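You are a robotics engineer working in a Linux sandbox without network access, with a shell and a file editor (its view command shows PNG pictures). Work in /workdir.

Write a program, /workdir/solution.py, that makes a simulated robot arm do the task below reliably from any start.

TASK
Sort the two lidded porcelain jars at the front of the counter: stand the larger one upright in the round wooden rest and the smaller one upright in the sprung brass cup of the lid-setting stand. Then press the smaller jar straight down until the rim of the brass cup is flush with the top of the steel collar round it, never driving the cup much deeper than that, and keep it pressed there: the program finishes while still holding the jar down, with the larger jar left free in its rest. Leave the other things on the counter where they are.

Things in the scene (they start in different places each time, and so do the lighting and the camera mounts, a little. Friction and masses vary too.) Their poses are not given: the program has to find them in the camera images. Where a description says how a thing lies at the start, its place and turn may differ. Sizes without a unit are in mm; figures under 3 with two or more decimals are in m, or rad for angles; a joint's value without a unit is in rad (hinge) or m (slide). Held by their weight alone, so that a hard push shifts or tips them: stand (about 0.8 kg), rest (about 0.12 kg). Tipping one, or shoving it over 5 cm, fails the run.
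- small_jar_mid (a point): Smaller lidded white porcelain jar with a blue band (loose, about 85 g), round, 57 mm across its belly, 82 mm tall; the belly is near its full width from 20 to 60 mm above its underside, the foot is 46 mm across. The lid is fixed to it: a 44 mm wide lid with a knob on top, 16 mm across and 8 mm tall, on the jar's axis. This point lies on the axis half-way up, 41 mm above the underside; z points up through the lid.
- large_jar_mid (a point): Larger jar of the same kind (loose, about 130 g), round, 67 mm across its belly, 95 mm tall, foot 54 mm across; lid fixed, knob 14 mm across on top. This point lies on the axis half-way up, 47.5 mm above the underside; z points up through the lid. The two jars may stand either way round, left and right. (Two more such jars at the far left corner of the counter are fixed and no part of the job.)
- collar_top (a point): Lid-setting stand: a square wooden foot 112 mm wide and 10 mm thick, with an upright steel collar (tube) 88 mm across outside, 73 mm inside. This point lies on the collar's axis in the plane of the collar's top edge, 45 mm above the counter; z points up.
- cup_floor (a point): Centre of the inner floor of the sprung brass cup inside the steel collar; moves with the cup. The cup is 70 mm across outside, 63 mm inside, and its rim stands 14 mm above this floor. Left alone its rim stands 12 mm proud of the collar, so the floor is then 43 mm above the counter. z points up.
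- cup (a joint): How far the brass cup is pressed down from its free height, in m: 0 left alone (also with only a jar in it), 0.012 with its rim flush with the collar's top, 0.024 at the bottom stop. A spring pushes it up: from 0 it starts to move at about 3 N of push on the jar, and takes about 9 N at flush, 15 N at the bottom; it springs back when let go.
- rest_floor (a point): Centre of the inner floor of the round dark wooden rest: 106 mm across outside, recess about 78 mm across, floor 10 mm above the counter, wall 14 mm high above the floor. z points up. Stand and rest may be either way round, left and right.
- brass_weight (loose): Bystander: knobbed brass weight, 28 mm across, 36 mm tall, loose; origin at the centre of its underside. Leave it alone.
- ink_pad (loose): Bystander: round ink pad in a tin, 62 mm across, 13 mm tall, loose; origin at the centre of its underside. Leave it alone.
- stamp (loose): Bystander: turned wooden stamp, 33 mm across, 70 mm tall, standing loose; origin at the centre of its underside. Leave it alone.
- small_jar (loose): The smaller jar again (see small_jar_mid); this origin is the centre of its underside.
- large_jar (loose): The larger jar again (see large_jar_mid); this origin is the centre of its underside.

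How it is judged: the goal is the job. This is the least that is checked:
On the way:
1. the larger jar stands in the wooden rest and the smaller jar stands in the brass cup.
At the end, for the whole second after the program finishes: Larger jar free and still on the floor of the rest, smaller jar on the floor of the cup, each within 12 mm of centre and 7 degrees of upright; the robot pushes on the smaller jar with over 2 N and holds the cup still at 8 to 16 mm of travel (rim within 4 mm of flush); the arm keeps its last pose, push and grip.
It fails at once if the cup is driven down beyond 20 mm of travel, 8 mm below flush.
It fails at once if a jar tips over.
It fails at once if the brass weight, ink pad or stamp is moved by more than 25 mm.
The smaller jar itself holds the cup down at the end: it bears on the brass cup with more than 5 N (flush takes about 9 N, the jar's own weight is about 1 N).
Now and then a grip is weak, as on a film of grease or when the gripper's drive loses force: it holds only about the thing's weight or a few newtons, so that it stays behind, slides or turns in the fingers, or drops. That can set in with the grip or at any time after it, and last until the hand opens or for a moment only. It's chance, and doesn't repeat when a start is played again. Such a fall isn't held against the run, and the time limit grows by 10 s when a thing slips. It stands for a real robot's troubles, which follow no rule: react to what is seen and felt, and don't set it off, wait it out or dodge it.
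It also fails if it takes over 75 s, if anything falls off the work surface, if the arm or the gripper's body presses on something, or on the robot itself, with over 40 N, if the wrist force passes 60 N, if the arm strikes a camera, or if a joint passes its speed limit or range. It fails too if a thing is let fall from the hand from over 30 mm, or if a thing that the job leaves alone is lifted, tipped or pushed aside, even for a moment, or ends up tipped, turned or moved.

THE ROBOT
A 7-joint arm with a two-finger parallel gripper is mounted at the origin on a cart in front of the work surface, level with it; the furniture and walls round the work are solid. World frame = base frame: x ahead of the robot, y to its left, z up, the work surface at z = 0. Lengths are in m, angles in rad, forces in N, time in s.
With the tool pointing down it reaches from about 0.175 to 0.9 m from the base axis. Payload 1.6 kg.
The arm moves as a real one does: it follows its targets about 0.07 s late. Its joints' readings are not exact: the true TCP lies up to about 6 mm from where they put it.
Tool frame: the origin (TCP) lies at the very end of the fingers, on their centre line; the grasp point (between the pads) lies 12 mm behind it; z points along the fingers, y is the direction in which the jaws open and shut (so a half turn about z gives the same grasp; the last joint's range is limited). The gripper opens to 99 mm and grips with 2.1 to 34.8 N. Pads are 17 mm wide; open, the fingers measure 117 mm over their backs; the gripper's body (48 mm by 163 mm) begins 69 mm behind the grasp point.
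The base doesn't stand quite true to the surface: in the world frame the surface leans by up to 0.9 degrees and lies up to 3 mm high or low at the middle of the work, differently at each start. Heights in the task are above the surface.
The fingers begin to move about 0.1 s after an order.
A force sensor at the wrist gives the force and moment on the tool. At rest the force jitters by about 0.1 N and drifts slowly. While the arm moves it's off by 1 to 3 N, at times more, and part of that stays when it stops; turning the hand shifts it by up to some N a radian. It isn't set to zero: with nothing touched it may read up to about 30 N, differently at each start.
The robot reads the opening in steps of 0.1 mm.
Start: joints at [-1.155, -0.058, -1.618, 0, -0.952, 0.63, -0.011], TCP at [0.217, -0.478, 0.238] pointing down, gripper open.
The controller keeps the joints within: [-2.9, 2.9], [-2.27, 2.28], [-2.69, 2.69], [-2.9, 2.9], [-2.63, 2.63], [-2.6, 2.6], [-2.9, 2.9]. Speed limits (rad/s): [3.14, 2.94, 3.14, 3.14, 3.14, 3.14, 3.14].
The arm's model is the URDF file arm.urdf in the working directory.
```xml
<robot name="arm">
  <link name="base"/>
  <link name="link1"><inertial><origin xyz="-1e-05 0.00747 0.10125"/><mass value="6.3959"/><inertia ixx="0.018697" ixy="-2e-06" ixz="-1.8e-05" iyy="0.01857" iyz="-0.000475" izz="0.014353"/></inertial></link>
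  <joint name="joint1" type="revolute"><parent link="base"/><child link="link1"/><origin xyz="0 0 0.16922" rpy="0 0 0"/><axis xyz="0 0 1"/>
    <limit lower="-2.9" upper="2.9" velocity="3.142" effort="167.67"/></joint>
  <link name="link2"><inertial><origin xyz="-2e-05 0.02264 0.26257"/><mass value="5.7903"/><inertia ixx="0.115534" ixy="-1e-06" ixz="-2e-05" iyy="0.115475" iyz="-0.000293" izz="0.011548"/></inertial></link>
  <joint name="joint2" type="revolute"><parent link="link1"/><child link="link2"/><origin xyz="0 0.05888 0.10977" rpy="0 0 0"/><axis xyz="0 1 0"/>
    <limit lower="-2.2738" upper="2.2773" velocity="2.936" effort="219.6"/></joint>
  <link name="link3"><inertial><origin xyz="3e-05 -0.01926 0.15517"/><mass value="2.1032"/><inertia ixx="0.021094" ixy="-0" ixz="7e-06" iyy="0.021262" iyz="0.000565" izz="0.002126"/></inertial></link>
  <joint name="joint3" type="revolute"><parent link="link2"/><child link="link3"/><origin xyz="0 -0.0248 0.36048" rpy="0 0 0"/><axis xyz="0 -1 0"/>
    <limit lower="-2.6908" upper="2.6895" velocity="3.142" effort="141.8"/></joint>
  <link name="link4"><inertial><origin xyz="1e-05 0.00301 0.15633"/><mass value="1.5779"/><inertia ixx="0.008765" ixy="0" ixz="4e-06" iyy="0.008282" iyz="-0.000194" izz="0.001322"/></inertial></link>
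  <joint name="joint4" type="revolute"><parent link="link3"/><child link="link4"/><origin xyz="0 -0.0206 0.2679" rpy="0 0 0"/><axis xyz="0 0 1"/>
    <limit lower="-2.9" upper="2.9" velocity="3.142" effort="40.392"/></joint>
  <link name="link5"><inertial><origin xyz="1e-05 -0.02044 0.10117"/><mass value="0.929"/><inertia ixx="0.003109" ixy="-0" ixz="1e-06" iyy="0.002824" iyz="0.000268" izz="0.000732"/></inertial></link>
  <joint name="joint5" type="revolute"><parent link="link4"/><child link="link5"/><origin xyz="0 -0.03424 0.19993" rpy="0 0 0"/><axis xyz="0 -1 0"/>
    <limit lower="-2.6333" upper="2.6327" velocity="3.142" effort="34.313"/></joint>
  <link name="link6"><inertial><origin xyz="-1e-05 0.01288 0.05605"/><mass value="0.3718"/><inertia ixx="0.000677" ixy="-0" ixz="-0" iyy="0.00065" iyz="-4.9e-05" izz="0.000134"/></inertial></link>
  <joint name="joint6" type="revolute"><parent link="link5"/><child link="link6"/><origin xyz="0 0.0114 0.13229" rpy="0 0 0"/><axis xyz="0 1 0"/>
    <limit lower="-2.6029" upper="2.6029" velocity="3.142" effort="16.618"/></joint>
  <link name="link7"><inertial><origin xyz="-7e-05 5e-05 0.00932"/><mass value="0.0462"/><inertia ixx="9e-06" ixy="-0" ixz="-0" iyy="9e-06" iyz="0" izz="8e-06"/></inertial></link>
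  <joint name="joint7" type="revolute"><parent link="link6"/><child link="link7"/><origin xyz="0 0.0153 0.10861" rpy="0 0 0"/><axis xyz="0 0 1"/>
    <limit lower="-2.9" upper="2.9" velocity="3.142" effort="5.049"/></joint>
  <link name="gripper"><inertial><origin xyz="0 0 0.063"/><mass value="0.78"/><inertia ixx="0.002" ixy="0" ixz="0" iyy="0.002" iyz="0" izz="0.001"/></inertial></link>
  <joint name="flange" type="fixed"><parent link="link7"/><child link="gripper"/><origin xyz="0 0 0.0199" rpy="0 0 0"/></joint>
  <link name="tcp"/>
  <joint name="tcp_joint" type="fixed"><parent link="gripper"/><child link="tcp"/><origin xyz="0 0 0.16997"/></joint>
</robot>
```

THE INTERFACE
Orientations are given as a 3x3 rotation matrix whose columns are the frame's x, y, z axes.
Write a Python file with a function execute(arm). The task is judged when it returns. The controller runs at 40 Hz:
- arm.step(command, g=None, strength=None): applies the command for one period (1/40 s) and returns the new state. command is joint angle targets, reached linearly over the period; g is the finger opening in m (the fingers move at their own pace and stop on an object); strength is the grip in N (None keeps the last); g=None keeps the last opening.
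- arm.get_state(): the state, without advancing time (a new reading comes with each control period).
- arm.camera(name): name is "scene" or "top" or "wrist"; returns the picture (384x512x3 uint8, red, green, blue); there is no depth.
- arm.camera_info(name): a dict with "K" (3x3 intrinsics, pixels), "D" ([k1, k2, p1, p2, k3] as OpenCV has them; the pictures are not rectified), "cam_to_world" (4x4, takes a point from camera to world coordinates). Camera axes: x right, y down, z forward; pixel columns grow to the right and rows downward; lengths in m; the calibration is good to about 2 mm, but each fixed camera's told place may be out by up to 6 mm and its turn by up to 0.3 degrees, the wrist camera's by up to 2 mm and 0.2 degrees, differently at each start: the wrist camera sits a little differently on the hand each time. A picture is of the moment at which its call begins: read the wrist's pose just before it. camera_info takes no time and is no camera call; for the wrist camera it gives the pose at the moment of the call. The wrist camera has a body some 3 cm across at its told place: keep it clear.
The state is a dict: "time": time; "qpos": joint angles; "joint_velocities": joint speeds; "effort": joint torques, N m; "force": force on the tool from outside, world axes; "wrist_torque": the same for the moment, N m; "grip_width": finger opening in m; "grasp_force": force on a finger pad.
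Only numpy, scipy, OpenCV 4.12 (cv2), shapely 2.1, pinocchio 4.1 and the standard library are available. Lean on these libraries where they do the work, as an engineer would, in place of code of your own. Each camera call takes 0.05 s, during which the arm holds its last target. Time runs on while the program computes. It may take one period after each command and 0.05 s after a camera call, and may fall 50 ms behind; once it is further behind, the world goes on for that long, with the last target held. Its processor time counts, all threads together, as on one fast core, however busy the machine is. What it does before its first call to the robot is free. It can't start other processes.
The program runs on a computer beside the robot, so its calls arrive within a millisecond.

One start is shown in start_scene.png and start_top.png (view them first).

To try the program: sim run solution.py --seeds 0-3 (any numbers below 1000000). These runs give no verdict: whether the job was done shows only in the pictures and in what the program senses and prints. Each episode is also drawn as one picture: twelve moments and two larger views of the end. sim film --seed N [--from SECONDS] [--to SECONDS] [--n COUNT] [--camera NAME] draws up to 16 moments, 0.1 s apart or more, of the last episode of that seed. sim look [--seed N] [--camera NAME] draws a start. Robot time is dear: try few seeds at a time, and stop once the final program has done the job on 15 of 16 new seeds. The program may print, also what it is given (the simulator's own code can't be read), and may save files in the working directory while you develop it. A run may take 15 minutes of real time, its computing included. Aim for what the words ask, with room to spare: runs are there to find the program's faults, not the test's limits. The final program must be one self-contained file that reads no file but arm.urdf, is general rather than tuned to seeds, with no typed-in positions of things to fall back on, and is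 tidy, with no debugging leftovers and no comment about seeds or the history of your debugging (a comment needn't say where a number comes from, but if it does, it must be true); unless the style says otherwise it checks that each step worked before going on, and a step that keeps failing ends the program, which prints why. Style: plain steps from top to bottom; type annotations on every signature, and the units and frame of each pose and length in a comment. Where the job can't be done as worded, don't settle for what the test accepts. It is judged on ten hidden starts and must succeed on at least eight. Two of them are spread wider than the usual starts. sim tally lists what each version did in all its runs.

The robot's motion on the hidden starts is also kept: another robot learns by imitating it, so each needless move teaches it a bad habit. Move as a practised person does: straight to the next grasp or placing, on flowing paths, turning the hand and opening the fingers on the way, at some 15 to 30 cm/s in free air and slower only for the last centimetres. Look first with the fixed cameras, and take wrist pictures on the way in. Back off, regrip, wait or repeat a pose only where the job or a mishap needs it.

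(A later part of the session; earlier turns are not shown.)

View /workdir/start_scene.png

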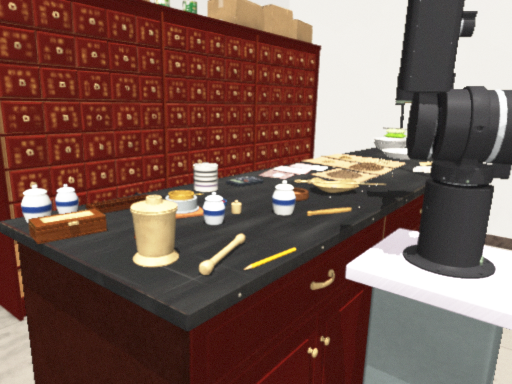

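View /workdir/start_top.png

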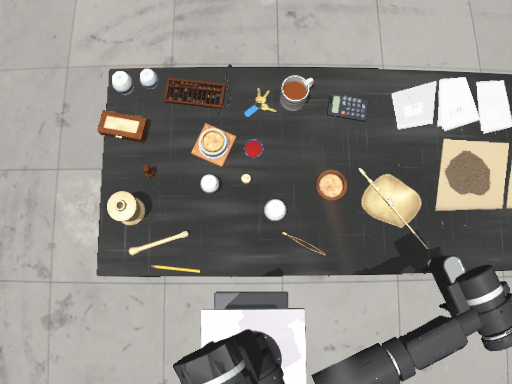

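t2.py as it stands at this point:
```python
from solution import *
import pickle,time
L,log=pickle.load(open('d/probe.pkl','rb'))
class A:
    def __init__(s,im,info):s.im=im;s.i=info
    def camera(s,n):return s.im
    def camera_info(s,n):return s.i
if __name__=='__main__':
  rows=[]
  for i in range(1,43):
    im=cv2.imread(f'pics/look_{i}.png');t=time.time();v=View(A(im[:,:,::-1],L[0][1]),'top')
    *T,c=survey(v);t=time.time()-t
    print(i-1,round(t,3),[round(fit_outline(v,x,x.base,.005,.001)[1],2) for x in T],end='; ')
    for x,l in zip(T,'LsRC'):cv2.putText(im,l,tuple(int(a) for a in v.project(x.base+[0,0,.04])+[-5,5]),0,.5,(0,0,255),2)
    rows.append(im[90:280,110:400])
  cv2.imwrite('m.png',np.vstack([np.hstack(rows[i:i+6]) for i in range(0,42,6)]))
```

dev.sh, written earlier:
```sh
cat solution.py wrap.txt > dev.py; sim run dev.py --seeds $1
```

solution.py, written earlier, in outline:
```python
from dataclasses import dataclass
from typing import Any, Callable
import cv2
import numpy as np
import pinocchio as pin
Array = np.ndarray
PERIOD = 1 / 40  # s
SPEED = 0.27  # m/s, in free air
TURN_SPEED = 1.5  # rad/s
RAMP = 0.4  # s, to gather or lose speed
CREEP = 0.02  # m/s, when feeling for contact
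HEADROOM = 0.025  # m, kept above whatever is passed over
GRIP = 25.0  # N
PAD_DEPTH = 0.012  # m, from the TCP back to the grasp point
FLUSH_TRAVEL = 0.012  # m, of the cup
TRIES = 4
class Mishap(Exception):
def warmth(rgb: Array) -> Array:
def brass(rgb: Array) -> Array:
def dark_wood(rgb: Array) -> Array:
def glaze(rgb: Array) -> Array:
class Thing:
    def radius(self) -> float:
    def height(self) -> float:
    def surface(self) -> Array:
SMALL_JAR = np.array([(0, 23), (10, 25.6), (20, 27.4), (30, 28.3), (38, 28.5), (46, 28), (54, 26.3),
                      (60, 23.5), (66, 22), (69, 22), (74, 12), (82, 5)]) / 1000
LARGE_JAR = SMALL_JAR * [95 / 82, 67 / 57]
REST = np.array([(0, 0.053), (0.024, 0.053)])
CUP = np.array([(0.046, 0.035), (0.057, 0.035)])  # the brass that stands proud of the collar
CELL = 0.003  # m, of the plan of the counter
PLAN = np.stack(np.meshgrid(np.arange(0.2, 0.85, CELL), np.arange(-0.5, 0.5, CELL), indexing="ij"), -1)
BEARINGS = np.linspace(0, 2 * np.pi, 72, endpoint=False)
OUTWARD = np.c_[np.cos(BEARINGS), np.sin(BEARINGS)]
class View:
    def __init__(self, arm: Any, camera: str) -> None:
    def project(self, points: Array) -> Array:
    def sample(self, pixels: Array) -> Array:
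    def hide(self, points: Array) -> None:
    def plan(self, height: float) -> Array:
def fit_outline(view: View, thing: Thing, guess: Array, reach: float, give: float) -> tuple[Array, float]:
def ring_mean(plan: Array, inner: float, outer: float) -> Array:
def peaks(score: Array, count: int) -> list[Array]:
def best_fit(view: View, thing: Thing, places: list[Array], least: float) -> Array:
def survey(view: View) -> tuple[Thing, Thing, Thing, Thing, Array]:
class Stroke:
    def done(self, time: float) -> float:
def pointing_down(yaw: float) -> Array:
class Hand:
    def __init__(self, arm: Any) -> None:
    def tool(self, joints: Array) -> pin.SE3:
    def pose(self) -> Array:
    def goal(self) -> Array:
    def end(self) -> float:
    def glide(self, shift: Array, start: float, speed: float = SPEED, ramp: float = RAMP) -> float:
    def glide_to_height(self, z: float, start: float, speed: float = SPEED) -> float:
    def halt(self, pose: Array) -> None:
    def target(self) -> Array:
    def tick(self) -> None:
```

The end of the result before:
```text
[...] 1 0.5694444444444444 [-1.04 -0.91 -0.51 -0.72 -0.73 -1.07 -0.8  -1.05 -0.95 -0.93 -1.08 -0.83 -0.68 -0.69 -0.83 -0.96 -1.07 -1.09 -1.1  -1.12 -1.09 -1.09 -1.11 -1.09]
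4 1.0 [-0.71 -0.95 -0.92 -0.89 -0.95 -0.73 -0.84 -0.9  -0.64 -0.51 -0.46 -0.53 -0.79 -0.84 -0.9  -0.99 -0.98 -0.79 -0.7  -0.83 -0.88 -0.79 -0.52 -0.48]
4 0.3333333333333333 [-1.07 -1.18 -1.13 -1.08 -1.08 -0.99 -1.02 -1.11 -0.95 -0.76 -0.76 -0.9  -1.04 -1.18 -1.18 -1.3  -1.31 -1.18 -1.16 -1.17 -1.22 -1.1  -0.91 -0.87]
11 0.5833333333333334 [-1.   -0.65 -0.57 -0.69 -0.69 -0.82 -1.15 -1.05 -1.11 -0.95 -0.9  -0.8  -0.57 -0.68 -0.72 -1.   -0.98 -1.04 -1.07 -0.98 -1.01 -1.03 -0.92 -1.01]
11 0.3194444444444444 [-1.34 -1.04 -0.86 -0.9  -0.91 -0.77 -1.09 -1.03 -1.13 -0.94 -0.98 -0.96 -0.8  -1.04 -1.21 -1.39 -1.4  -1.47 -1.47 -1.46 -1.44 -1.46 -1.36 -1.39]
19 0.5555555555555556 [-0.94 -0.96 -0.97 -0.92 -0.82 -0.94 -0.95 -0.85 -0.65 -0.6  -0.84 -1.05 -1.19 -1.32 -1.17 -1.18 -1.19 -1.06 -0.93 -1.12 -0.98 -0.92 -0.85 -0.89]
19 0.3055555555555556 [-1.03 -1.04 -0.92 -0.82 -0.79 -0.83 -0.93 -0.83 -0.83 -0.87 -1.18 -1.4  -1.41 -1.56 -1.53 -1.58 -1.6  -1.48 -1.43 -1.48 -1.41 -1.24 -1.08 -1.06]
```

```bash
cd /workdir; sed -i 's/^REST = .*/REST = np.array([(0, 0.0505), (0.024, 0.0505)])/' solution.py; python3 t2.py && echo && sh dev.sh 0
```

View /workdir/m.png

```text
0 0.059 [1.0, 1.0, 1.0, 1.0]; 1 0.054 [1.0, 1.0, 1.0, 1.0]; 2 0.053 [0.92, 1.0, 1.0, 1.0]; 3 0.052 [1.0, 1.0, 1.0, 1.0]; 4 0.05 [1.0, 1.0, 1.0, 1.0]; 5 0.049 [1.0, 1.0, 1.0, 1.0]; 6 0.054 [1.0, 1.0, 1.0, 1.0]; 7 0.053 [1.0, 1.0, 1.0, 1.0]; 8 0.06 [1.0, 1.0, 1.0, 1.0]; 9 0.05 [1.0, 1.0, 1.0, 1.0]; 10 0.052 [1.0, 1.0, 1.0, 1.0]; 11 0.054 [0.99, 1.0, 1.0, 1.0]; 12 0.051 [1.0, 1.0, 1.0, 1.0]; 13 0.056 [1.0, 1.0, 1.0, 1.0]; 14 0.052 [1.0, 1.0, 1.0, 1.0]; 15 0.051 [1.0, 1.0, 1.0, 1.0]; 16 0.051 [1.0, 1.0, 1.0, 0.97]; 17 0.054 [1.0, 1.0, 1.0, 1.0]; 18 0.047 [1.0, 1.0, 1.0, 1.0]; 19 0.051 [1.0, 1.0, 1.0, 1.0]; 20 0.053 [1.0, 1.0, 1.0, 1.0]; 21 0.054 [1.0, 1.0, 1.0, 1.0]; 22 0.053 [1.0, 1.0, 1.0, 1.0]; 23 0.054 [0.99, 1.0, 1.0, 0.99]; 24 0.054 [1.0, 1.0, 1.0, 1.0]; 25 0.056 [1.0, 1.0, 1.0, 1.0]; 26 0.052 [1.0, 1.0, 1.0, 1.0];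 27 0.054 [1.0, 1.0, 1.0, 1.0]; 28 0.056 [1.0, 1.0, 1.0, 0.99]; 29 0.055 [1.0, 1.0, 1.0, 1.0]; 30 0.052 [0.96, 1.0, 1.0, 0.97]; 31 0.052 [0.94, 1.0, 1.0, 1.0]; 32 0.051 [1.0, 1.0, 1.0, 0.99]; 33 0.054 [1.0, 1.0, 1.0, 1.0]; 34 0.055 [1.0, 1.0, 1.0, 1.0]; 35 0.053 [1.0, 0.99, 1.0, 1.0]; 36 0.054 [1.0, 1.0, 1.0, 1.0]; 37 0.052 [1.0, 1.0, 1.0, 0.94]; 38 0.053 [1.0, 1.0, 1.0, 1.0]; 39 0.053 [0.93, 1.0, 1.0, 1.0]; 40 0.054 [1.0, 1.0, 1.0, 1.0]; 41 0.051 [1.0, 1.0, 1.0, 1.0]; 
seed 0: ran (16.85 s)
  peaks (forces smoothed over 0.04 s; joint_speed as a share of its limit): {'wrist_N': 7.96, 'joint_speed': 0.26}
  printed:
    [ 0.4259 -0.0968  0.    ] [0.4467 0.1268 0.    ] [ 0.6657 -0.1605 -0.    ] [ 0.6411  0.0851 -0.    ]
    large jar [ 0.4248 -0.099   0.0027] 0.3888888888888889
    large jar [ 0.426  -0.1003  0.0032] 0.9305555555555556
    in hand [-0.0018  0.0009 -0.0322] 0.2916666666666667
    rest [ 0.6655 -0.1623  0.005 ] 0.9583333333333334
    in hand [-0.0022  0.001  -0.0323] 0.2777777777777778
    rest [ 0.6675 -0.1644  0.0026] 0.625
    touch -0.00023526646037438405 5.575
    small jar [0.4442 0.1265 0.0006] 0.3472222222222222
    small jar [0.4464 0.1251 0.0049] 0.8888888888888888
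    in hand [-0.0017  0.0006 -0.0263] 0.2916666666666667
    cup [0.6419 0.0859 0.0041] 1.0
    in hand [-0.0017  0.0013 -0.0265] 0.2777777777777778
    cup [0.6418 0.0845 0.0024] 0.6111111111111112
    touch 0.0019413371389695247 10.9
    knob -0.00034973528859855163 12.5
    force 7.798063866051503
    d/run000_cd5d.pkl
seed 0 drawn, picture: /workdir/pics/film_2_0.png
1 run
```

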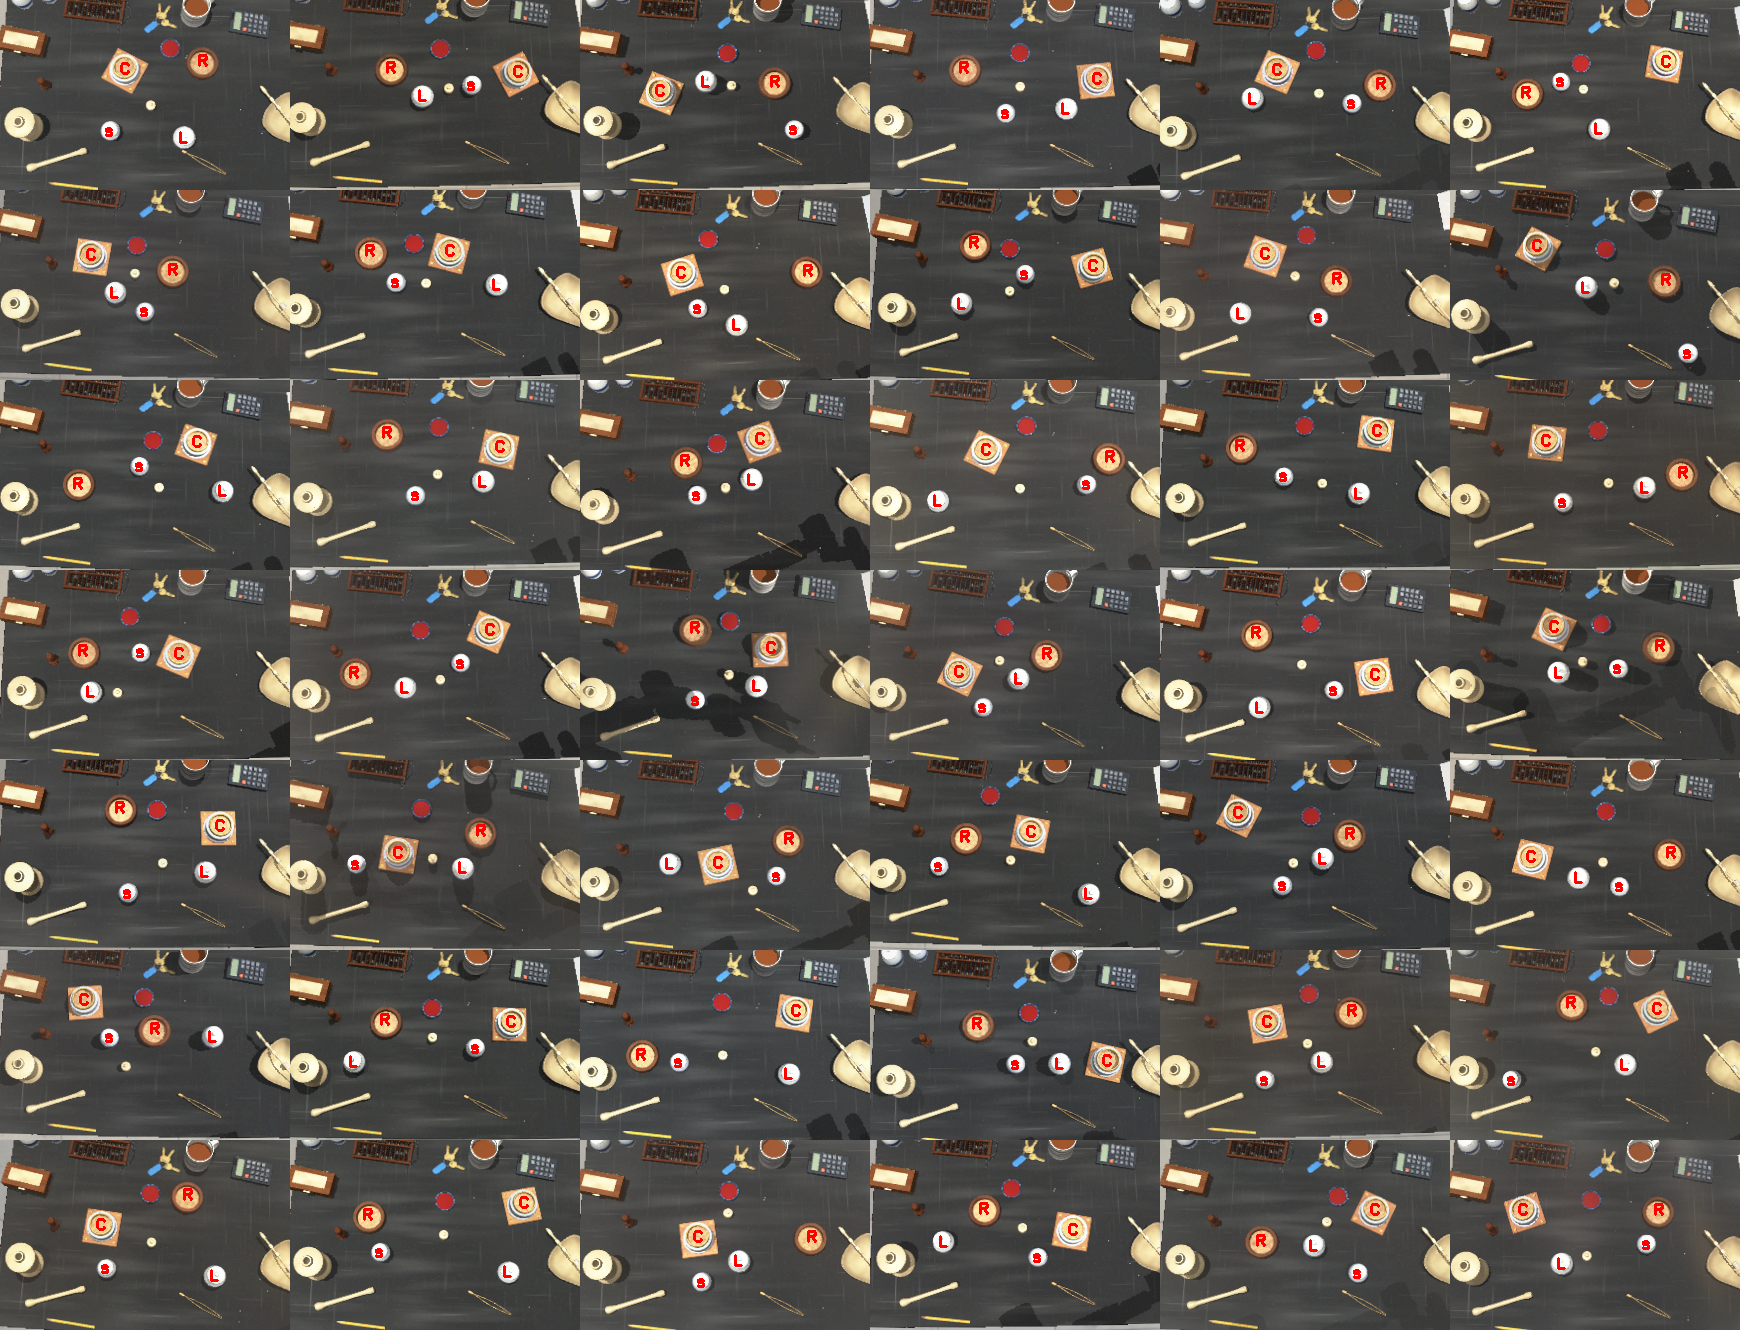

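```bash
cd /workdir; cat > show.py <<'E'
from solution import *
import pickle,sys,glob
np.set_printoptions(precision=1,suppress=True,linewidth=220)
M=pin.buildModelFromUrdf('arm.urdf');D=M.createData();T=M.getFrameId('tcp')
def fk(q):
    pin.framesForwardKinematics(M,D,np.array(q));return D.oMf[T].copy()
def load(n):return pickle.load(open(glob.glob('d/run%03d*'%n)[0],'rb'))
if __name__=='__main__':
    pics,log=load(int(sys.argv[1]))
    ims=[cv2.putText(p[2][:,:,::-1].copy(),'%.2f'%p[3]['time'],(5,375),0,.7,(0,255,0),2) for p in pics]
    while len(ims)%4:ims.append(ims[0]*0)
    cv2.imwrite('m.png',np.vstack([np.hstack(ims[i:i+4]) for i in range(0,len(ims),4)]))
    for a in sys.argv[2:]:
        t0,t1,k=map(float,a.split(':'))
        for q,g,s in [l for l in log if t0<=l[2]['time']<=t1][::int(k)]:
            print('%.3f'%s['time'],fk(s['qpos']).translation*1e3,'cz %.1f'%(fk(q).translation[2]*1e3),s['force']-log[0][2]['force'],'w %.1f gf %.1f'%(s['grip_width']*1e3,s['grasp_force']))
E
python3 show.py 0 2.5:6.3:2 10:15:2
```

View /workdir/m.png

View /workdir/pics/film_2_0.png

```text
2.500 [ 425.2 -100.4   55.5] cz 47.7 [-0.3 -0.1 -0.5] w 93.0 gf 0.0
2.550 [ 424.8 -100.3   47.9] cz 42.4 [-0.1  0.  -0.3] w 93.0 gf 0.0
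2.600 [ 424.4 -100.2   41.8] cz 38.9 [-0.3 -0.5 -0.6] w 93.0 gf 0.0
2.650 [ 424.2 -100.2   37.6] cz 37.0 [ 0.3  0.  -0.5] w 93.0 gf 0.0
2.700 [ 424.3 -100.2   35.4] cz 36.3 [-0.1  0.4 -0.8] w 93.0 gf 0.0
2.750 [ 424.8 -100.3   34.9] cz 36.2 [ 0.1  0.3 -0.5] w 93.0 gf 0.0
2.800 [ 425.3 -100.4   35.3] cz 36.2 [ 0.3  0.  -0.3] w 87.2 gf 0.0
2.850 [ 425.6 -100.5   35.8] cz 36.2 [ 0.  -0.3  0.2] w 76.3 gf 0.0
2.900 [ 426.  -100.6   36.3] cz 36.2 [-1.  -0.9 -0.8] w 65.5 gf 25.2
2.950 [ 426.2 -100.6   36.6] cz 36.2 [ 0.3  0.1 -1.4] w 65.5 gf 25.0
3.000 [ 426.2 -100.6   36.7] cz 36.3 [ 0.  -0.2 -1.4] w 65.5 gf 25.0
3.050 [ 426.3 -100.5   36.8] cz 37.5 [-0.1 -0.  -1.6] w 65.5 gf 25.0
3.100 [ 426.3 -100.5   37.3] cz 40.5 [ 0.6  0.4 -1.9] w 65.5 gf 25.0
3.150 [ 425.7 -100.3   39.1] cz 46.0 [ 0.3  0.  -2.6] w 65.5 gf 25.0
3.200 [ 424.7 -100.1   43.2] cz 54.0 [-0.3 -0.4 -2.8] w 65.5 gf 25.0
3.250 [424.2 -99.9  50.2] cz 64.5 [-0.  -0.2 -2.4] w 65.5 gf 25.0
3.300 [424.3 -99.9  60.3] cz 76.7 [ 0.1 -0.5 -2.8] w 65.5 gf 25.0
3.350 [ 425.  -100.1   72.9] cz 88.9 [-0.8 -1.3 -2. ] w 65.5 gf 25.0
3.400 [ 426.9 -100.5   87. ] cz 99.6 [-1.3 -0.6 -0.6] w 65.5 gf 25.0
3.450 [ 430.6 -101.4  100.4] cz 107.8 [-1.2  0.2  0.4] w 65.5 gf 25.0
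3.500 [ 436.2 -102.8  111.7] cz 113.4 [-0.2  0.7 -1.4] w 65.5 gf 25.0
3.550 [ 443.7 -104.6  119.8] cz 116.5 [-0.4 -0.6 -1.3] w 65.5 gf 25.0
3.600 [ 453.1 -106.9  124.5] cz 117.8 [-1.6  0.6 -1.5] w 65.5 gf 25.0
3.650 [ 464.5 -109.8  126.2] cz 118.0 [-1.3 -0.  -1.3] w 65.5 gf 25.0
3.700 [ 476.9 -112.9  125.8] cz 118.0 [-0.3 -0.6 -0.5] w 65.5 gf 25.0
3.750 [ 489.5 -116.   124.2] cz 118.0 [-0.1  0.  -1.6] w 65.5 gf 25.0
3.800 [ 502.1 -119.2  122.6] cz 118.0 [ 0.5 -0.5 -0.9] w 65.5 gf 25.0
3.850 [ 514.8 -122.4  121.5] cz 118.0 [ 1.  -0.1 -1.4] w 65.5 gf 25.0
3.900 [ 527.7 -125.6  121. ] cz 118.0 [ 0.2 -0.5 -2.8] w 65.5 gf 25.0
3.950 [ 540.8 -128.8  121. ] cz 118.0 [-0.   0.7 -2.1] w 65.5 gf 25.0
4.000 [ 554.  -132.1  121.2] cz 118.0 [-1.1  0.7 -1.7] w 65.5 gf 25.0
4.100 [ 578.3 -138.2  120.8] cz 118.0 [ 3.5 -1.3 -1. ] w 65.5 gf 25.0
4.150 [ 583.2 -139.4  119.6] cz 118.2 [-1.  -0.3 -2.6] w 65.5 gf 25.0
4.200 [ 590.5 -141.2  120.4] cz 118.8 [-1.5 -0.3 -1.2] w 65.5 gf 25.0
4.250 [ 603.9 -144.6  122.6] cz 119.8 [-0.6 -1.  -0.6] w 65.5 gf 25.0
4.300 [ 618.8 -148.4  124.6] cz 121.2 [ 0.7 -0.4 -0.3] w 65.5 gf 25.0
4.350 [ 632.5 -152.2  125.8] cz 122.2 [ 0.8 -0.8 -2.1] w 65.5 gf 25.0
4.400 [ 644.3 -155.6  126.2] cz 122.4 [-0.2  0.3 -1. ] w 65.5 gf 25.0
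4.500 [ 660.3 -160.1  124.3] cz 121.3 [ 2.4 -0.5 -1.6] w 65.5 gf 25.0
4.550 [ 661.3 -160.4  122.4] cz 118.8 [ 0.3  0.6 -1.9] w 65.5 gf 25.0
4.600 [ 662.4 -160.8  120.7] cz 114.6 [-0.3  0.5 -1.1] w 65.5 gf 25.0
4.650 [ 665.1 -161.7  118.2] cz 108.7 [ 0.6  0.  -0.8] w 65.5 gf 25.0
4.700 [ 667.2 -162.6  113.8] cz 101.6 [ 0.2 -0.8 -0.4] w 65.5 gf 25.0
4.750 [ 668.1 -163.4  107.4] cz 93.8 [-0.1 -0.9  0. ] w 65.5 gf 25.0
4.800 [ 668.1 -163.9   99.2] cz 86.0 [-0.2 -0.6 -1.5] w 65.5 gf 25.0
4.850 [ 667.6 -164.1   90. ] cz 78.5 [ 0.3 -0.8 -1.8] w 65.5 gf 25.0
4.900 [ 667.  -164.2   81. ] cz 71.4 [ 0.6 -0.7 -1.2] w 65.5 gf 25.0
4.950 [ 666.5 -164.1   72.6] cz 65.2 [ 0.4  0.2 -1.7] w 65.5 gf 25.0
5.000 [ 666.2 -164.1   65.4] cz 60.2 [ 0.7 -0.5 -1.8] w 65.5 gf 25.0
5.050 [ 666.1 -164.    59.6] cz 56.4 [ 0.  -0.3 -2.1] w 65.5 gf 25.0
5.100 [ 666.2 -164.1   55.4] cz 53.8 [-0.7  0.2 -2.6] w 65.5 gf 25.0
5.150 [ 666.4 -164.1   52.8] cz 52.1 [-0.9 -0.3 -2.5] w 65.5 gf 25.0
5.200 [ 666.8 -164.2   51.4] cz 50.9 [-0.1 -0.5 -1.9] w 65.5 gf 25.0
5.250 [ 667.3 -164.3   50.8] cz 49.9 [-0.1 -0.5 -1.3] w 65.5 gf 25.0
5.300 [ 667.7 -164.5   50.5] cz 48.9 [ 0.2 -0.1 -1.4] w 65.5 gf 25.0
5.350 [ 668.1 -164.5   50.1] cz 47.9 [ 0.1  0.1 -0.9] w 65.5 gf 25.0
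5.400 [ 668.2 -164.6   49.4] cz 46.9 [-0.2  0.3 -1.6] w 65.5 gf 25.0
5.450 [ 668.2 -164.6   48.4] cz 45.9 [-0.1 -0.1 -1.1] w 65.5 gf 25.0
5.500 [ 668.  -164.5   47.2] cz 44.9 [-0.3 -0.3 -1.3] w 65.5 gf 25.0
5.550 [ 667.8 -164.5   45.9] cz 43.9 [-0.1 -0.1  1.8] w 65.5 gf 25.0
5.600 [ 668.  -164.5   44.9] cz 45.4 [-0.3 -0.1  2.3] w 65.5 gf 25.0
5.650 [ 667.9 -164.5   44.7] cz 45.4 [0.1 0.1 0. ] w 65.5 gf 25.0
5.700 [ 667.8 -164.5   44.8] cz 45.4 [ 0.  -0.   0.3] w 67.4 gf 0.0
5.750 [ 667.7 -164.5   44.8] cz 45.4 [ 0.1 -0.1  0.2] w 76.2 gf 0.0
5.800 [ 667.5 -164.4   44.9] cz 45.6 [0.1 0.  0.1] w 82.0 gf 0.0
5.850 [ 667.4 -164.4   45. ] cz 46.7 [ 0.1 -0.  -0.1] w 83.9 gf 0.0
5.900 [ 667.2 -164.3   45.5] cz 49.8 [ 0.2 -0.5 -0.1] w 84.7 gf 0.0
5.950 [ 666.6 -164.2   47.4] cz 55.2 [ 0.8 -0.1 -0.3] w 84.9 gf 0.0
6.000 [ 666.1 -164.    51.5] cz 63.3 [ 0.8  0.6 -0.3] w 85.0 gf 0.0
6.050 [ 665.8 -164.    58.6] cz 73.7 [ 0.1  0.1 -0.9] w 85.0 gf 0.0
6.100 [ 665.9 -164.    68.7] cz 86.0 [ 0.4  0.6 -0.5] w 85.0 gf 0.0
6.150 [ 666.4 -164.1   81.6] cz 98.9 [-0.7  0.3  0.1] w 85.0 gf 0.0
6.200 [ 667.2 -164.3   96. ] cz 110.7 [-0.2 -0.3  0.6] w 85.0 gf 0.0
6.250 [ 667.8 -164.1  110.2] cz 120.3 [-0.6 -1.2  1.1] w 85.0 gf 0.0
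6.300 [ 667.  -162.2  122. ] cz 127.5 [-0.4 -2.1  1.2] w 85.0 gf 0.0
10.000 [616.5  92.2 119.1] cz 115.6 [ 0.7  1.3 -1.3] w 56.5 gf 25.0
10.050 [627.2  90.1 118.9] cz 115.0 [ 0.8  1.1 -1. ] w 56.5 gf 25.0
10.150 [638.1  87.9 116. ] cz 113.0 [ 1.   0.8 -1.4] w 56.5 gf 25.0
10.200 [638.4  87.2 114.2] cz 109.5 [-0.7  0.4 -1. ] w 56.5 gf 25.0
10.250 [640.2  86.6 112.2] cz 104.5 [-0.9  0.3 -0.2] w 56.5 gf 25.0
10.300 [642.2  86.3 108.8] cz 98.5 [ 0.5 -0.4  0.3] w 56.5 gf 25.0
10.350 [643.1  86.  103.6] cz 92.5 [ 0.5 -0.8 -0.7] w 56.5 gf 25.0
10.400 [642.5  85.6  97. ] cz 87.3 [-0.3  0.5 -0.4] w 56.5 gf 25.0
10.450 [641.3  85.1  90.2] cz 83.5 [-0.3  0.6 -1.6] w 56.5 gf 25.0
10.500 [640.4  84.8  84.5] cz 80.8 [ 0.1 -0.4 -0.7] w 56.5 gf 25.0
10.550 [640.   84.6  80.5] cz 79.0 [ 0.3 -0.2 -1.1] w 56.5 gf 25.0
10.600 [640.3  84.6  78.3] cz 77.8 [ 0.3 -0.2 -1.1] w 56.5 gf 25.0
10.650 [640.8  84.6  77.3] cz 76.8 [ 0.4 -0.3 -0.6] w 56.5 gf 25.0
10.700 [641.4  84.7  76.9] cz 75.8 [ 0.5 -0.2 -0.5] w 56.5 gf 25.0
10.750 [641.9  84.7  76.6] cz 74.8 [-0.  -0.2 -0.3] w 56.5 gf 25.0
10.800 [642.3  84.7  76. ] cz 73.8 [-0.2 -0.4 -0.5] w 56.5 gf 25.0
10.850 [642.3  84.7  75.2] cz 72.8 [-0.1 -0.3 -0.9] w 56.5 gf 25.0
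10.900 [642.3  84.7  74.3] cz 71.8 [-0.2  0.2  3.2] w 56.5 gf 25.0
10.950 [642.4  84.7  73.7] cz 74.3 [0.6 0.4 2.6] w 56.5 gf 25.0
11.000 [642.4  84.7  73.9] cz 74.3 [-0.   0.3  2.8] w 56.5 gf 25.0
11.050 [642.3  84.7  74.1] cz 74.3 [0.3 0.1 0.2] w 62.3 gf 0.0
11.100 [642.1  84.6  74.1] cz 74.3 [ 0.  -0.2 -0.1] w 70.3 gf 0.0
11.150 [641.9  84.6  74.1] cz 74.9 [-0.1  0.1 -0.2] w 73.3 gf 0.0
11.200 [641.6  84.5  74.1] cz 76.8 [-0.2  0.3 -0.4] w 74.5 gf 0.0
11.250 [641.   84.4  75.1] cz 80.9 [ 0.1  0.2 -0.5] w 74.8 gf 0.0
11.300 [640.4  84.4  77.8] cz 87.5 [-0.5 -0.6 -0.6] w 74.9 gf 0.0
11.350 [640.   84.3  83.1] cz 96.5 [-0.5 -0.3 -0.9] w 75.0 gf 0.0
11.400 [640.   84.3  91.5] cz 106.9 [ 0.1 -0.6 -1.7] w 75.0 gf 0.0
11.450 [640.6  84.4 102.6] cz 117.1 [-0.1 -0.9 -2.1] w 75.0 gf 0.0
11.500 [641.8  84.5 114.8] cz 125.7 [ 0.  -0.5 -2.3] w 75.0 gf 0.0
11.550 [643.2  84.7 126.2] cz 131.7 [-0.2 -0.2  0.5] w 75.0 gf 0.0
11.600 [644.3  84.8 135. ] cz 135.3 [-0.2 -0.   1.2] w 73.1 gf 0.0
11.650 [644.6  84.9 140. ] cz 136.9 [ 0.5 -0.1  1.8] w 64.1 gf 0.0
11.700 [644.2  84.8 141.4] cz 137.3 [ 0.1 -0.3  0.9] w 52.2 gf 0.0
11.750 [643.3  84.7 140.7] cz 137.3 [ 0.3 -0.6  0.5] w 39.3 gf 0.0
11.800 [642.5  84.6 139.1] cz 137.3 [0.  0.  0.3] w 26.1 gf 0.0
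11.850 [641.8  84.5 137.6] cz 137.3 [-0.1 -0.4  0.2] w 12.7 gf 0.0
11.900 [641.4  84.5 136.5] cz 137.3 [ 0.4 -0.2 -0.2] w 4.5 gf 0.0
11.950 [641.2  84.4 136.1] cz 137.2 [ 0.5 -0.1 -0.2] w 1.6 gf 0.0
12.000 [641.2  84.4 136. ] cz 137.0 [ 0.3  0.  -0. ] w 0.5 gf 0.0
12.050 [641.2  84.4 135.9] cz 136.5 [ 0.2  0.1 -0. ] w 0.4 gf 0.0
12.100 [641.1  84.4 135.8] cz 135.7 [ 0.2 -0.  -0. ] w 0.4 gf 0.0
12.150 [641.1  84.4 135.3] cz 134.8 [ 0.5 -0.   0.1] w 0.4 gf 0.0
12.200 [641.2  84.4 134.6] cz 133.8 [ 0.3 -0.2  0.4] w 0.4 gf 0.0
12.250 [641.3  84.5 133.7] cz 132.8 [0.2 0.4 0.1] w 0.4 gf 0.0
12.300 [641.3  84.5 132.7] cz 131.8 [-0.1  0.2 -0.1] w 0.4 gf 0.0
12.350 [641.4  84.5 131.7] cz 130.8 [ 0.3  0.3 -0. ] w 0.4 gf 0.0
12.400 [641.4  84.5 130.7] cz 129.8 [-0.4  0.3 -0.1] w 0.4 gf 0.0
12.450 [641.5  84.5 129.7] cz 128.8 [-0.4  0.1  0.5] w 0.4 gf 0.0
12.500 [641.6  84.5 129. ] cz 127.8 [-0.3  0.3  3. ] w 0.4 gf 1.5
12.550 [641.8  84.5 128.4] cz 127.8 [-0.4  0.2  3.4] w 0.4 gf 1.6
12.600 [641.8  84.5 128. ] cz 127.7 [-0.3  0.1  3.4] w 0.4 gf 1.6
12.650 [641.8  84.5 128. ] cz 127.5 [-0.4  0.   3.5] w 0.4 gf 1.6
12.700 [641.9  84.5 127.9] cz 127.1 [-0.5 -0.2  3.5] w 0.4 gf 1.6
12.750 [642.   84.5 127.8] cz 126.5 [-0.7 -0.2  4. ] w 0.4 gf 1.7
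12.800 [642.1  84.5 127.3] cz 125.7 [-0.7  0.1  4.1] w 0.4 gf 1.9
12.850 [642.1  84.5 126.6] cz 124.8 [-0.8 -0.1  4.5] w 0.4 gf 2.1
12.900 [642.1  84.5 125.7] cz 123.8 [-0.7 -0.   4.8] w 0.4 gf 2.3
12.950 [642.   84.5 124.6] cz 122.8 [-0.8 -0.4  5.7] w 0.4 gf 2.6
13.000 [642.   84.5 123.5] cz 121.8 [-0.7 -0.5  5.9] w 0.4 gf 2.8
13.050 [642.   84.5 122.5] cz 120.8 [-0.8 -0.3  6.5] w 0.4 gf 3.0
13.100 [642.   84.5 121.6] cz 119.9 [-0.8  0.3  6.7] w 0.4 gf 3.2
13.150 [642.1  84.5 120.7] cz 119.2 [-0.7 -0.2  7.2] w 0.4 gf 3.4
13.200 [642.1  84.5 120. ] cz 118.6 [-1.1  0.   7.7] w 0.4 gf 3.6
13.250 [642.1  84.6 119.4] cz 118.2 [-1.1  0.   7.8] w 0.4 gf 3.7
13.300 [642.1  84.6 119. ] cz 118.0 [-1.  -0.2  7.6] w 0.4 gf 3.8
13.350 [642.1  84.6 118.8] cz 118.0 [-1.1 -0.1  8. ] w 0.4 gf 3.8
13.400 [642.2  84.6 118.8] cz 118.0 [-1.2 -0.1  8. ] w 0.4 gf 3.8
13.450 [642.2  84.6 118.8] cz 118.0 [-1.3 -0.   8.1] w 0.4 gf 3.8
13.500 [642.2  84.6 118.8] cz 118.0 [-1.2 -0.1  8. ] w 0.4 gf 3.8
13.550 [642.2  84.6 118.8] cz 118.0 [-1.3 -0.1  8. ] w 0.4 gf 3.8
13.600 [642.2  84.6 118.8] cz 118.0 [-1.3 -0.1  8. ] w 0.4 gf 3.8
13.650 [642.2  84.6 118.8] cz 118.0 [-1.3  0.   8. ] w 0.4 gf 3.8
13.700 [642.2  84.6 118.8] cz 118.0 [-1.2 -0.1  8. ] w 0.4 gf 3.8
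13.750 [642.2  84.6 118.8] cz 118.0 [-1.4 -0.1  8. ] w 0.4 gf 3.8
13.800 [642.2  84.6 118.8] cz 118.0 [-1.4 -0.2  8. ] w 0.4 gf 3.8
13.850 [642.2  84.6 118.8] cz 118.0 [-1.3 -0.1  8. ] w 0.4 gf 3.8
13.900 [642.2  84.6 118.8] cz 118.0 [-1.3 -0.1  8. ] w 0.4 gf 3.8
13.950 [642.2  84.6 118.8] cz 118.0 [-1.4 -0.   8. ] w 0.4 gf 3.8
14.000 [642.2  84.6 118.8] cz 118.0 [-1.2 -0.   8. ] w 0.4 gf 3.8
14.050 [642.2  84.6 118.8] cz 118.0 [-1.4 -0.   8. ] w 0.4 gf 3.8
14.100 [642.2  84.6 118.8] cz 118.0 [-1.4 -0.   8.1] w 0.4 gf 3.8
14.150 [642.2  84.6 118.8] cz 118.0 [-1.3  0.   8.1] w 0.4 gf 3.8
14.200 [642.2  84.6 118.8] cz 118.0 [-1.2 -0.   8. ] w 0.4 gf 3.8
14.250 [642.3  84.6 118.8] cz 118.0 [-1.3 -0.1  8.1] w 0.4 gf 3.8
14.300 [642.3  84.6 118.8] cz 118.0 [-1.2 -0.   8. ] w 0.4 gf 3.8
14.350 [642.3  84.6 118.8] cz 118.0 [-1.3 -0.1  8.1] w 0.4 gf 3.8
14.400 [642.3  84.6 118.8] cz 118.0 [-1.2 -0.1  7.9] w 0.4 gf 3.8
14.450 [642.3  84.6 118.8] cz 118.0 [-1.4 -0.1  8. ] w 0.4 gf 3.8
14.500 [642.3  84.6 118.8] cz 118.0 [-1.3 -0.   8. ] w 0.4 gf 3.8
14.550 [642.3  84.6 118.8] cz 118.0 [-1.3 -0.1  8.1] w 0.4 gf 3.8
14.600 [642.3  84.6 118.8] cz 118.0 [-1.3  0.   8.1] w 0.4 gf 3.8
14.650 [642.3  84.6 118.8] cz 118.0 [-1.3 -0.1  8. ] w 0.4 gf 3.8
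14.700 [642.3  84.6 118.8] cz 118.0 [-1.3 -0.2  8.1] w 0.4 gf 3.8
14.750 [642.3  84.6 118.8] cz 118.0 [-1.4 -0.2  8. ] w 0.4 gf 3.8
14.800 [642.3  84.6 118.8] cz 118.0 [-1.3 -0.2  8. ] w 0.4 gf 3.8
14.850 [642.3  84.6 118.8] cz 118.0 [-1.3 -0.2  8.1] w 0.4 gf 3.8
14.900 [642.3  84.6 118.8] cz 118.0 [-1.4 -0.2  8. ] w 0.4 gf 3.8
14.950 [642.3  84.6 118.8] cz 118.0 [-1.4 -0.1  7.9] w 0.4 gf 3.8
15.000 [642.3  84.6 118.8] cz 118.0 [-1.3 -0.1  8. ] w 0.4 gf 3.8
```

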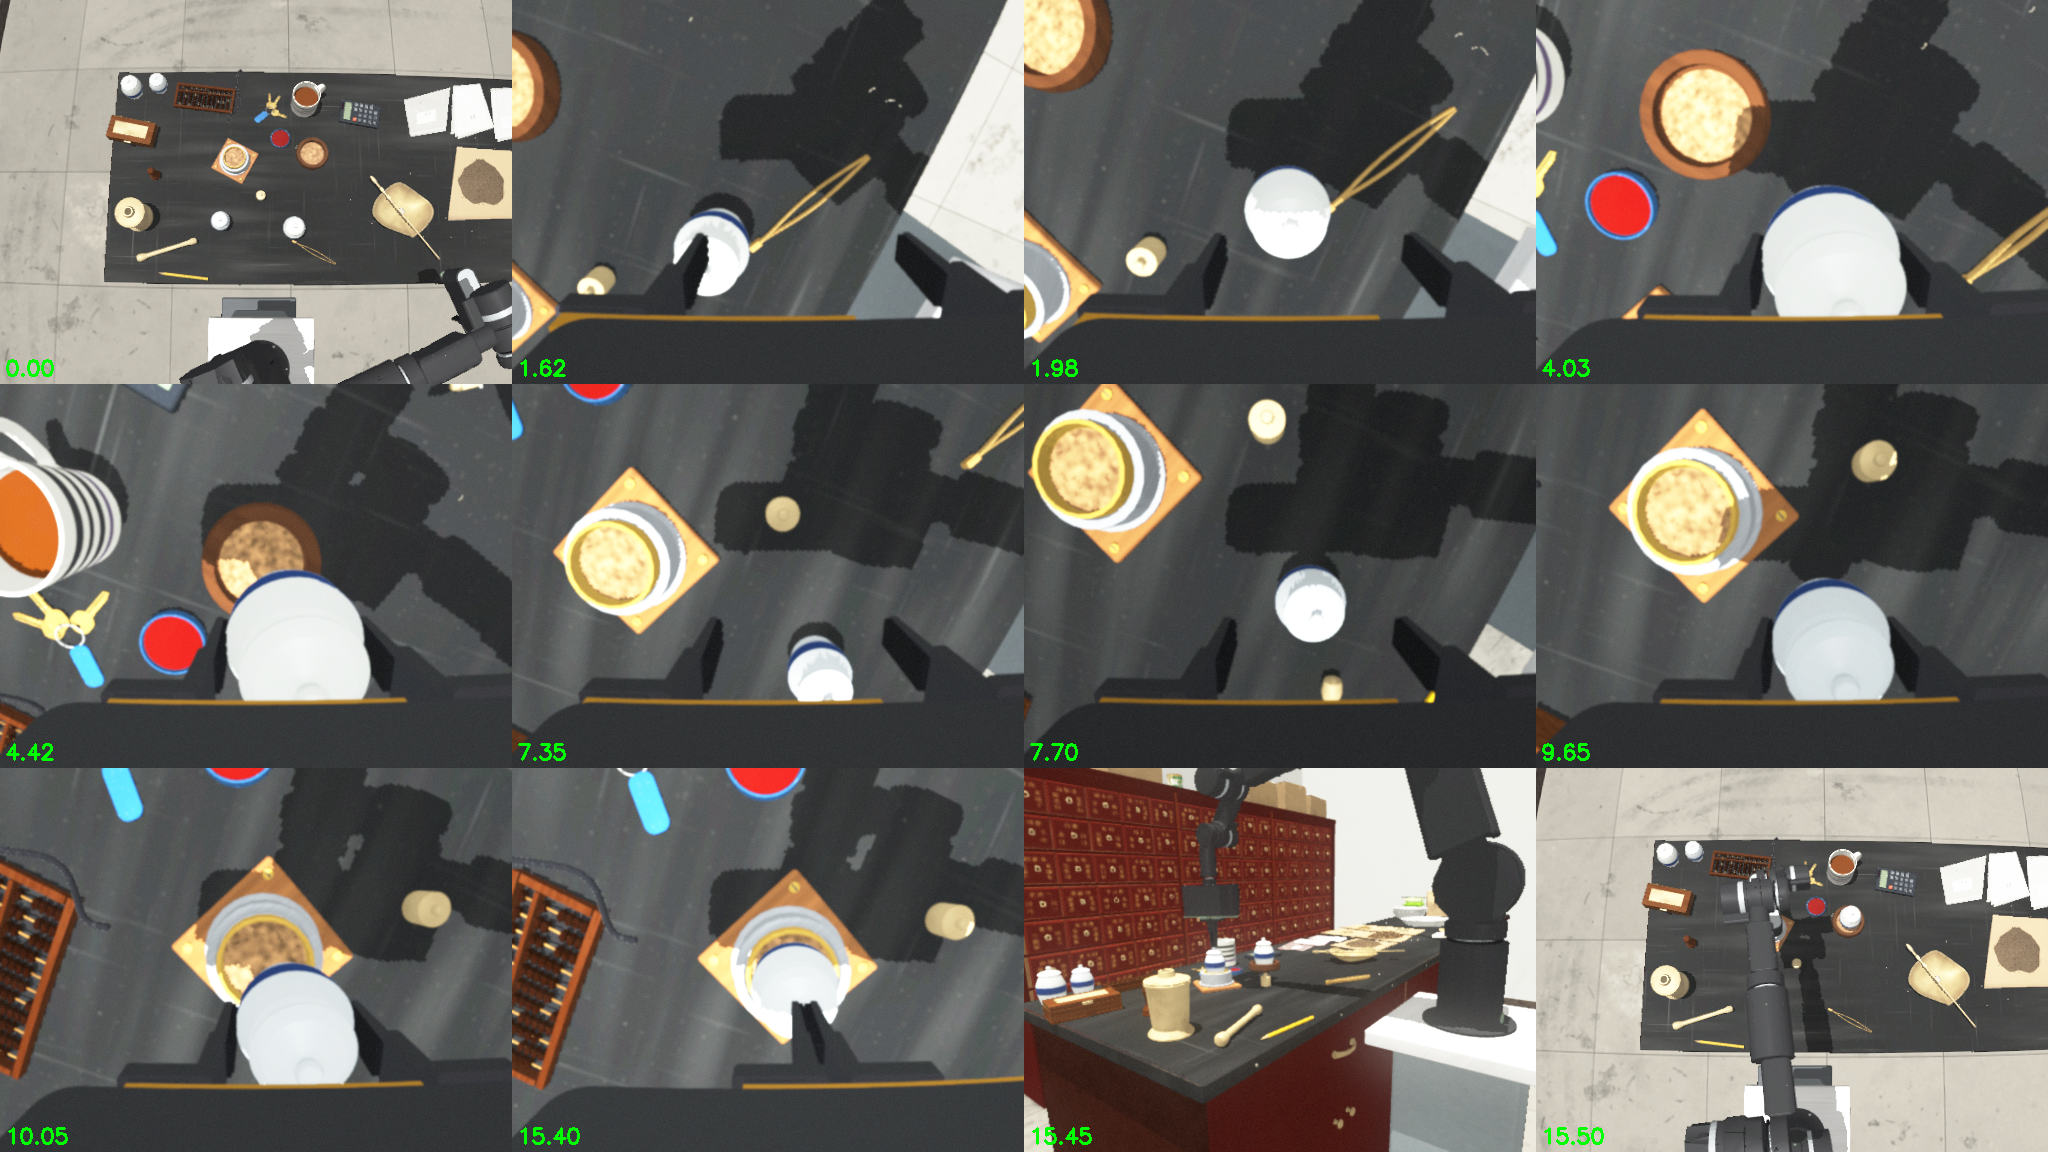

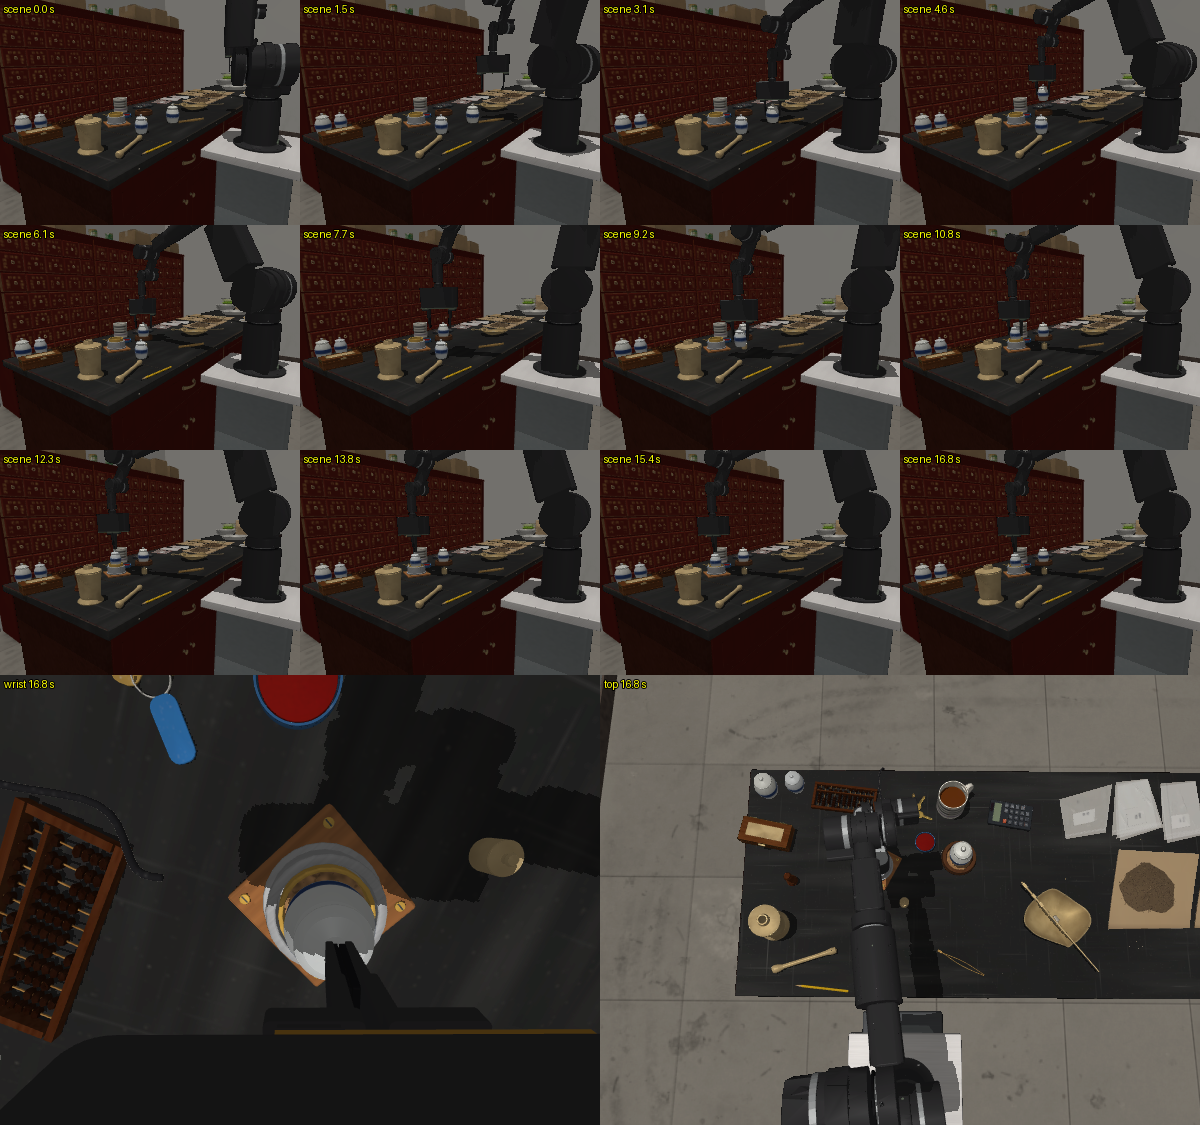

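```bash
cd /workdir; cat > cal.py <<'E'
from t2 import *
from show import load,fk
from scipy.optimize import least_squares
np.set_printoptions(precision=2,suppress=True,linewidth=220)
pics,log=load(0)
V=lambda p:View(A(p[2],p[1]),'wrist')
def edges(view,th,base):
    S=th.surface();rim=base+S[np.argmax(view.project(base+S)@OUTWARD.T,axis=0)];px=view.project(rim)
    st=np.arange(-10,11)/2;l=th.colour(view.sample(px[:,None]+st[:,None]*OUTWARD[:,None]))
    e=np.nan_to_num(l[:,:-4]-l[:,4:]).clip(min=0);st=st[2:-2]
    pk=e*(np.abs(np.arange(len(st))-e.argmax(1)[:,None])<=3);f=pk@st/(pk.sum(1)+1e-9)
    return (px*OUTWARD).sum(1)+f,e.max(1)>.2
def run(name,prof,col,groups,mk,p0,sig):
    obs=[];b0=[]
    for gi,(g,ps) in enumerate(groups):
        for p in ps:
            v=V(p);th=Thing(name,prof,col,0,0);b,m=fit_outline(v,th,np.array(g),.01,.003);obs.append((gi,v,*edges(v,th,b)))
        b0.append(g)
    n=len(p0)
    def f(x):
        S=Thing('',mk(x[:n]),col,0,0).surface();r=[]
        for gi,v,h,ok in obs:r.append((((v.project(x[n+3*gi:n+3*gi+3]/1e3+S)@OUTWARD.T).max(0))-h)[ok])
        return np.r_[np.concatenate(r),(x[:n]-p0)/sig]
    o=least_squares(f,np.r_[p0,np.ravel(b0)*1e3],loss='cauchy',f_scale=.5,diff_step=1e-4);print(name,o.x[:n],o.x[n:],np.median(np.abs(o.fun)))
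H=SMALL_JAR[:,0]
def mk(x):
    p=np.c_[H,np.r_[x[:10],12,5]/1e3];p[8,0]=x[10]/1e3;p[9,0]=x[11]/1e3;return p
p0=np.r_[SMALL_JAR[:10,1]*1e3,66,69]
run('small',SMALL_JAR,glaze,[([.446,.124,.003],[L[3],L[4],L[5],pics[5],pics[6]])],mk,p0,1.5)
run('large',LARGE_JAR,glaze,[([.426,-.101,.003],[L[3],L[4],L[5],pics[1],pics[2]])],lambda x:mk(x)*[95/82,67/57],p0,1.5)
run('rest',REST,dark_wood,[([.667,-.163,.003],[L[3],pics[1],pics[2],pics[3],pics[4]])],lambda x:np.array([(0,x[0]),(24,x[1])])/1e3,np.array([50.5,50.5]),2)
run('cup',CUP,brass,[([.642,.085,.003],[L[3],L[5],pics[5],pics[6],pics[7],pics[8]])],lambda x:np.array([(x[2],x[0]),(57,x[1])])/1e3,np.array([35,35,46]),2)
E
python3 cal.py
```

```text
small [22.36 24.66 26.96 29.24 29.66 28.45 26.3  23.5  22.   23.74 66.   65.08] [446.63 123.99   6.1 ] 0.4791053733901407
large [21.41 24.32 26.64 28.06 28.35 28.57 26.3  23.5  22.   24.04 66.   67.12] [ 426.4  -100.64    0.82] 0.6673806502899282
rest [52.66 47.35] [ 666.98 -161.91    9.99] 0.5602165282484748
cup [35.61 33.31 43.  ] [641.95  85.76   8.18] 0.6821522350531115
```

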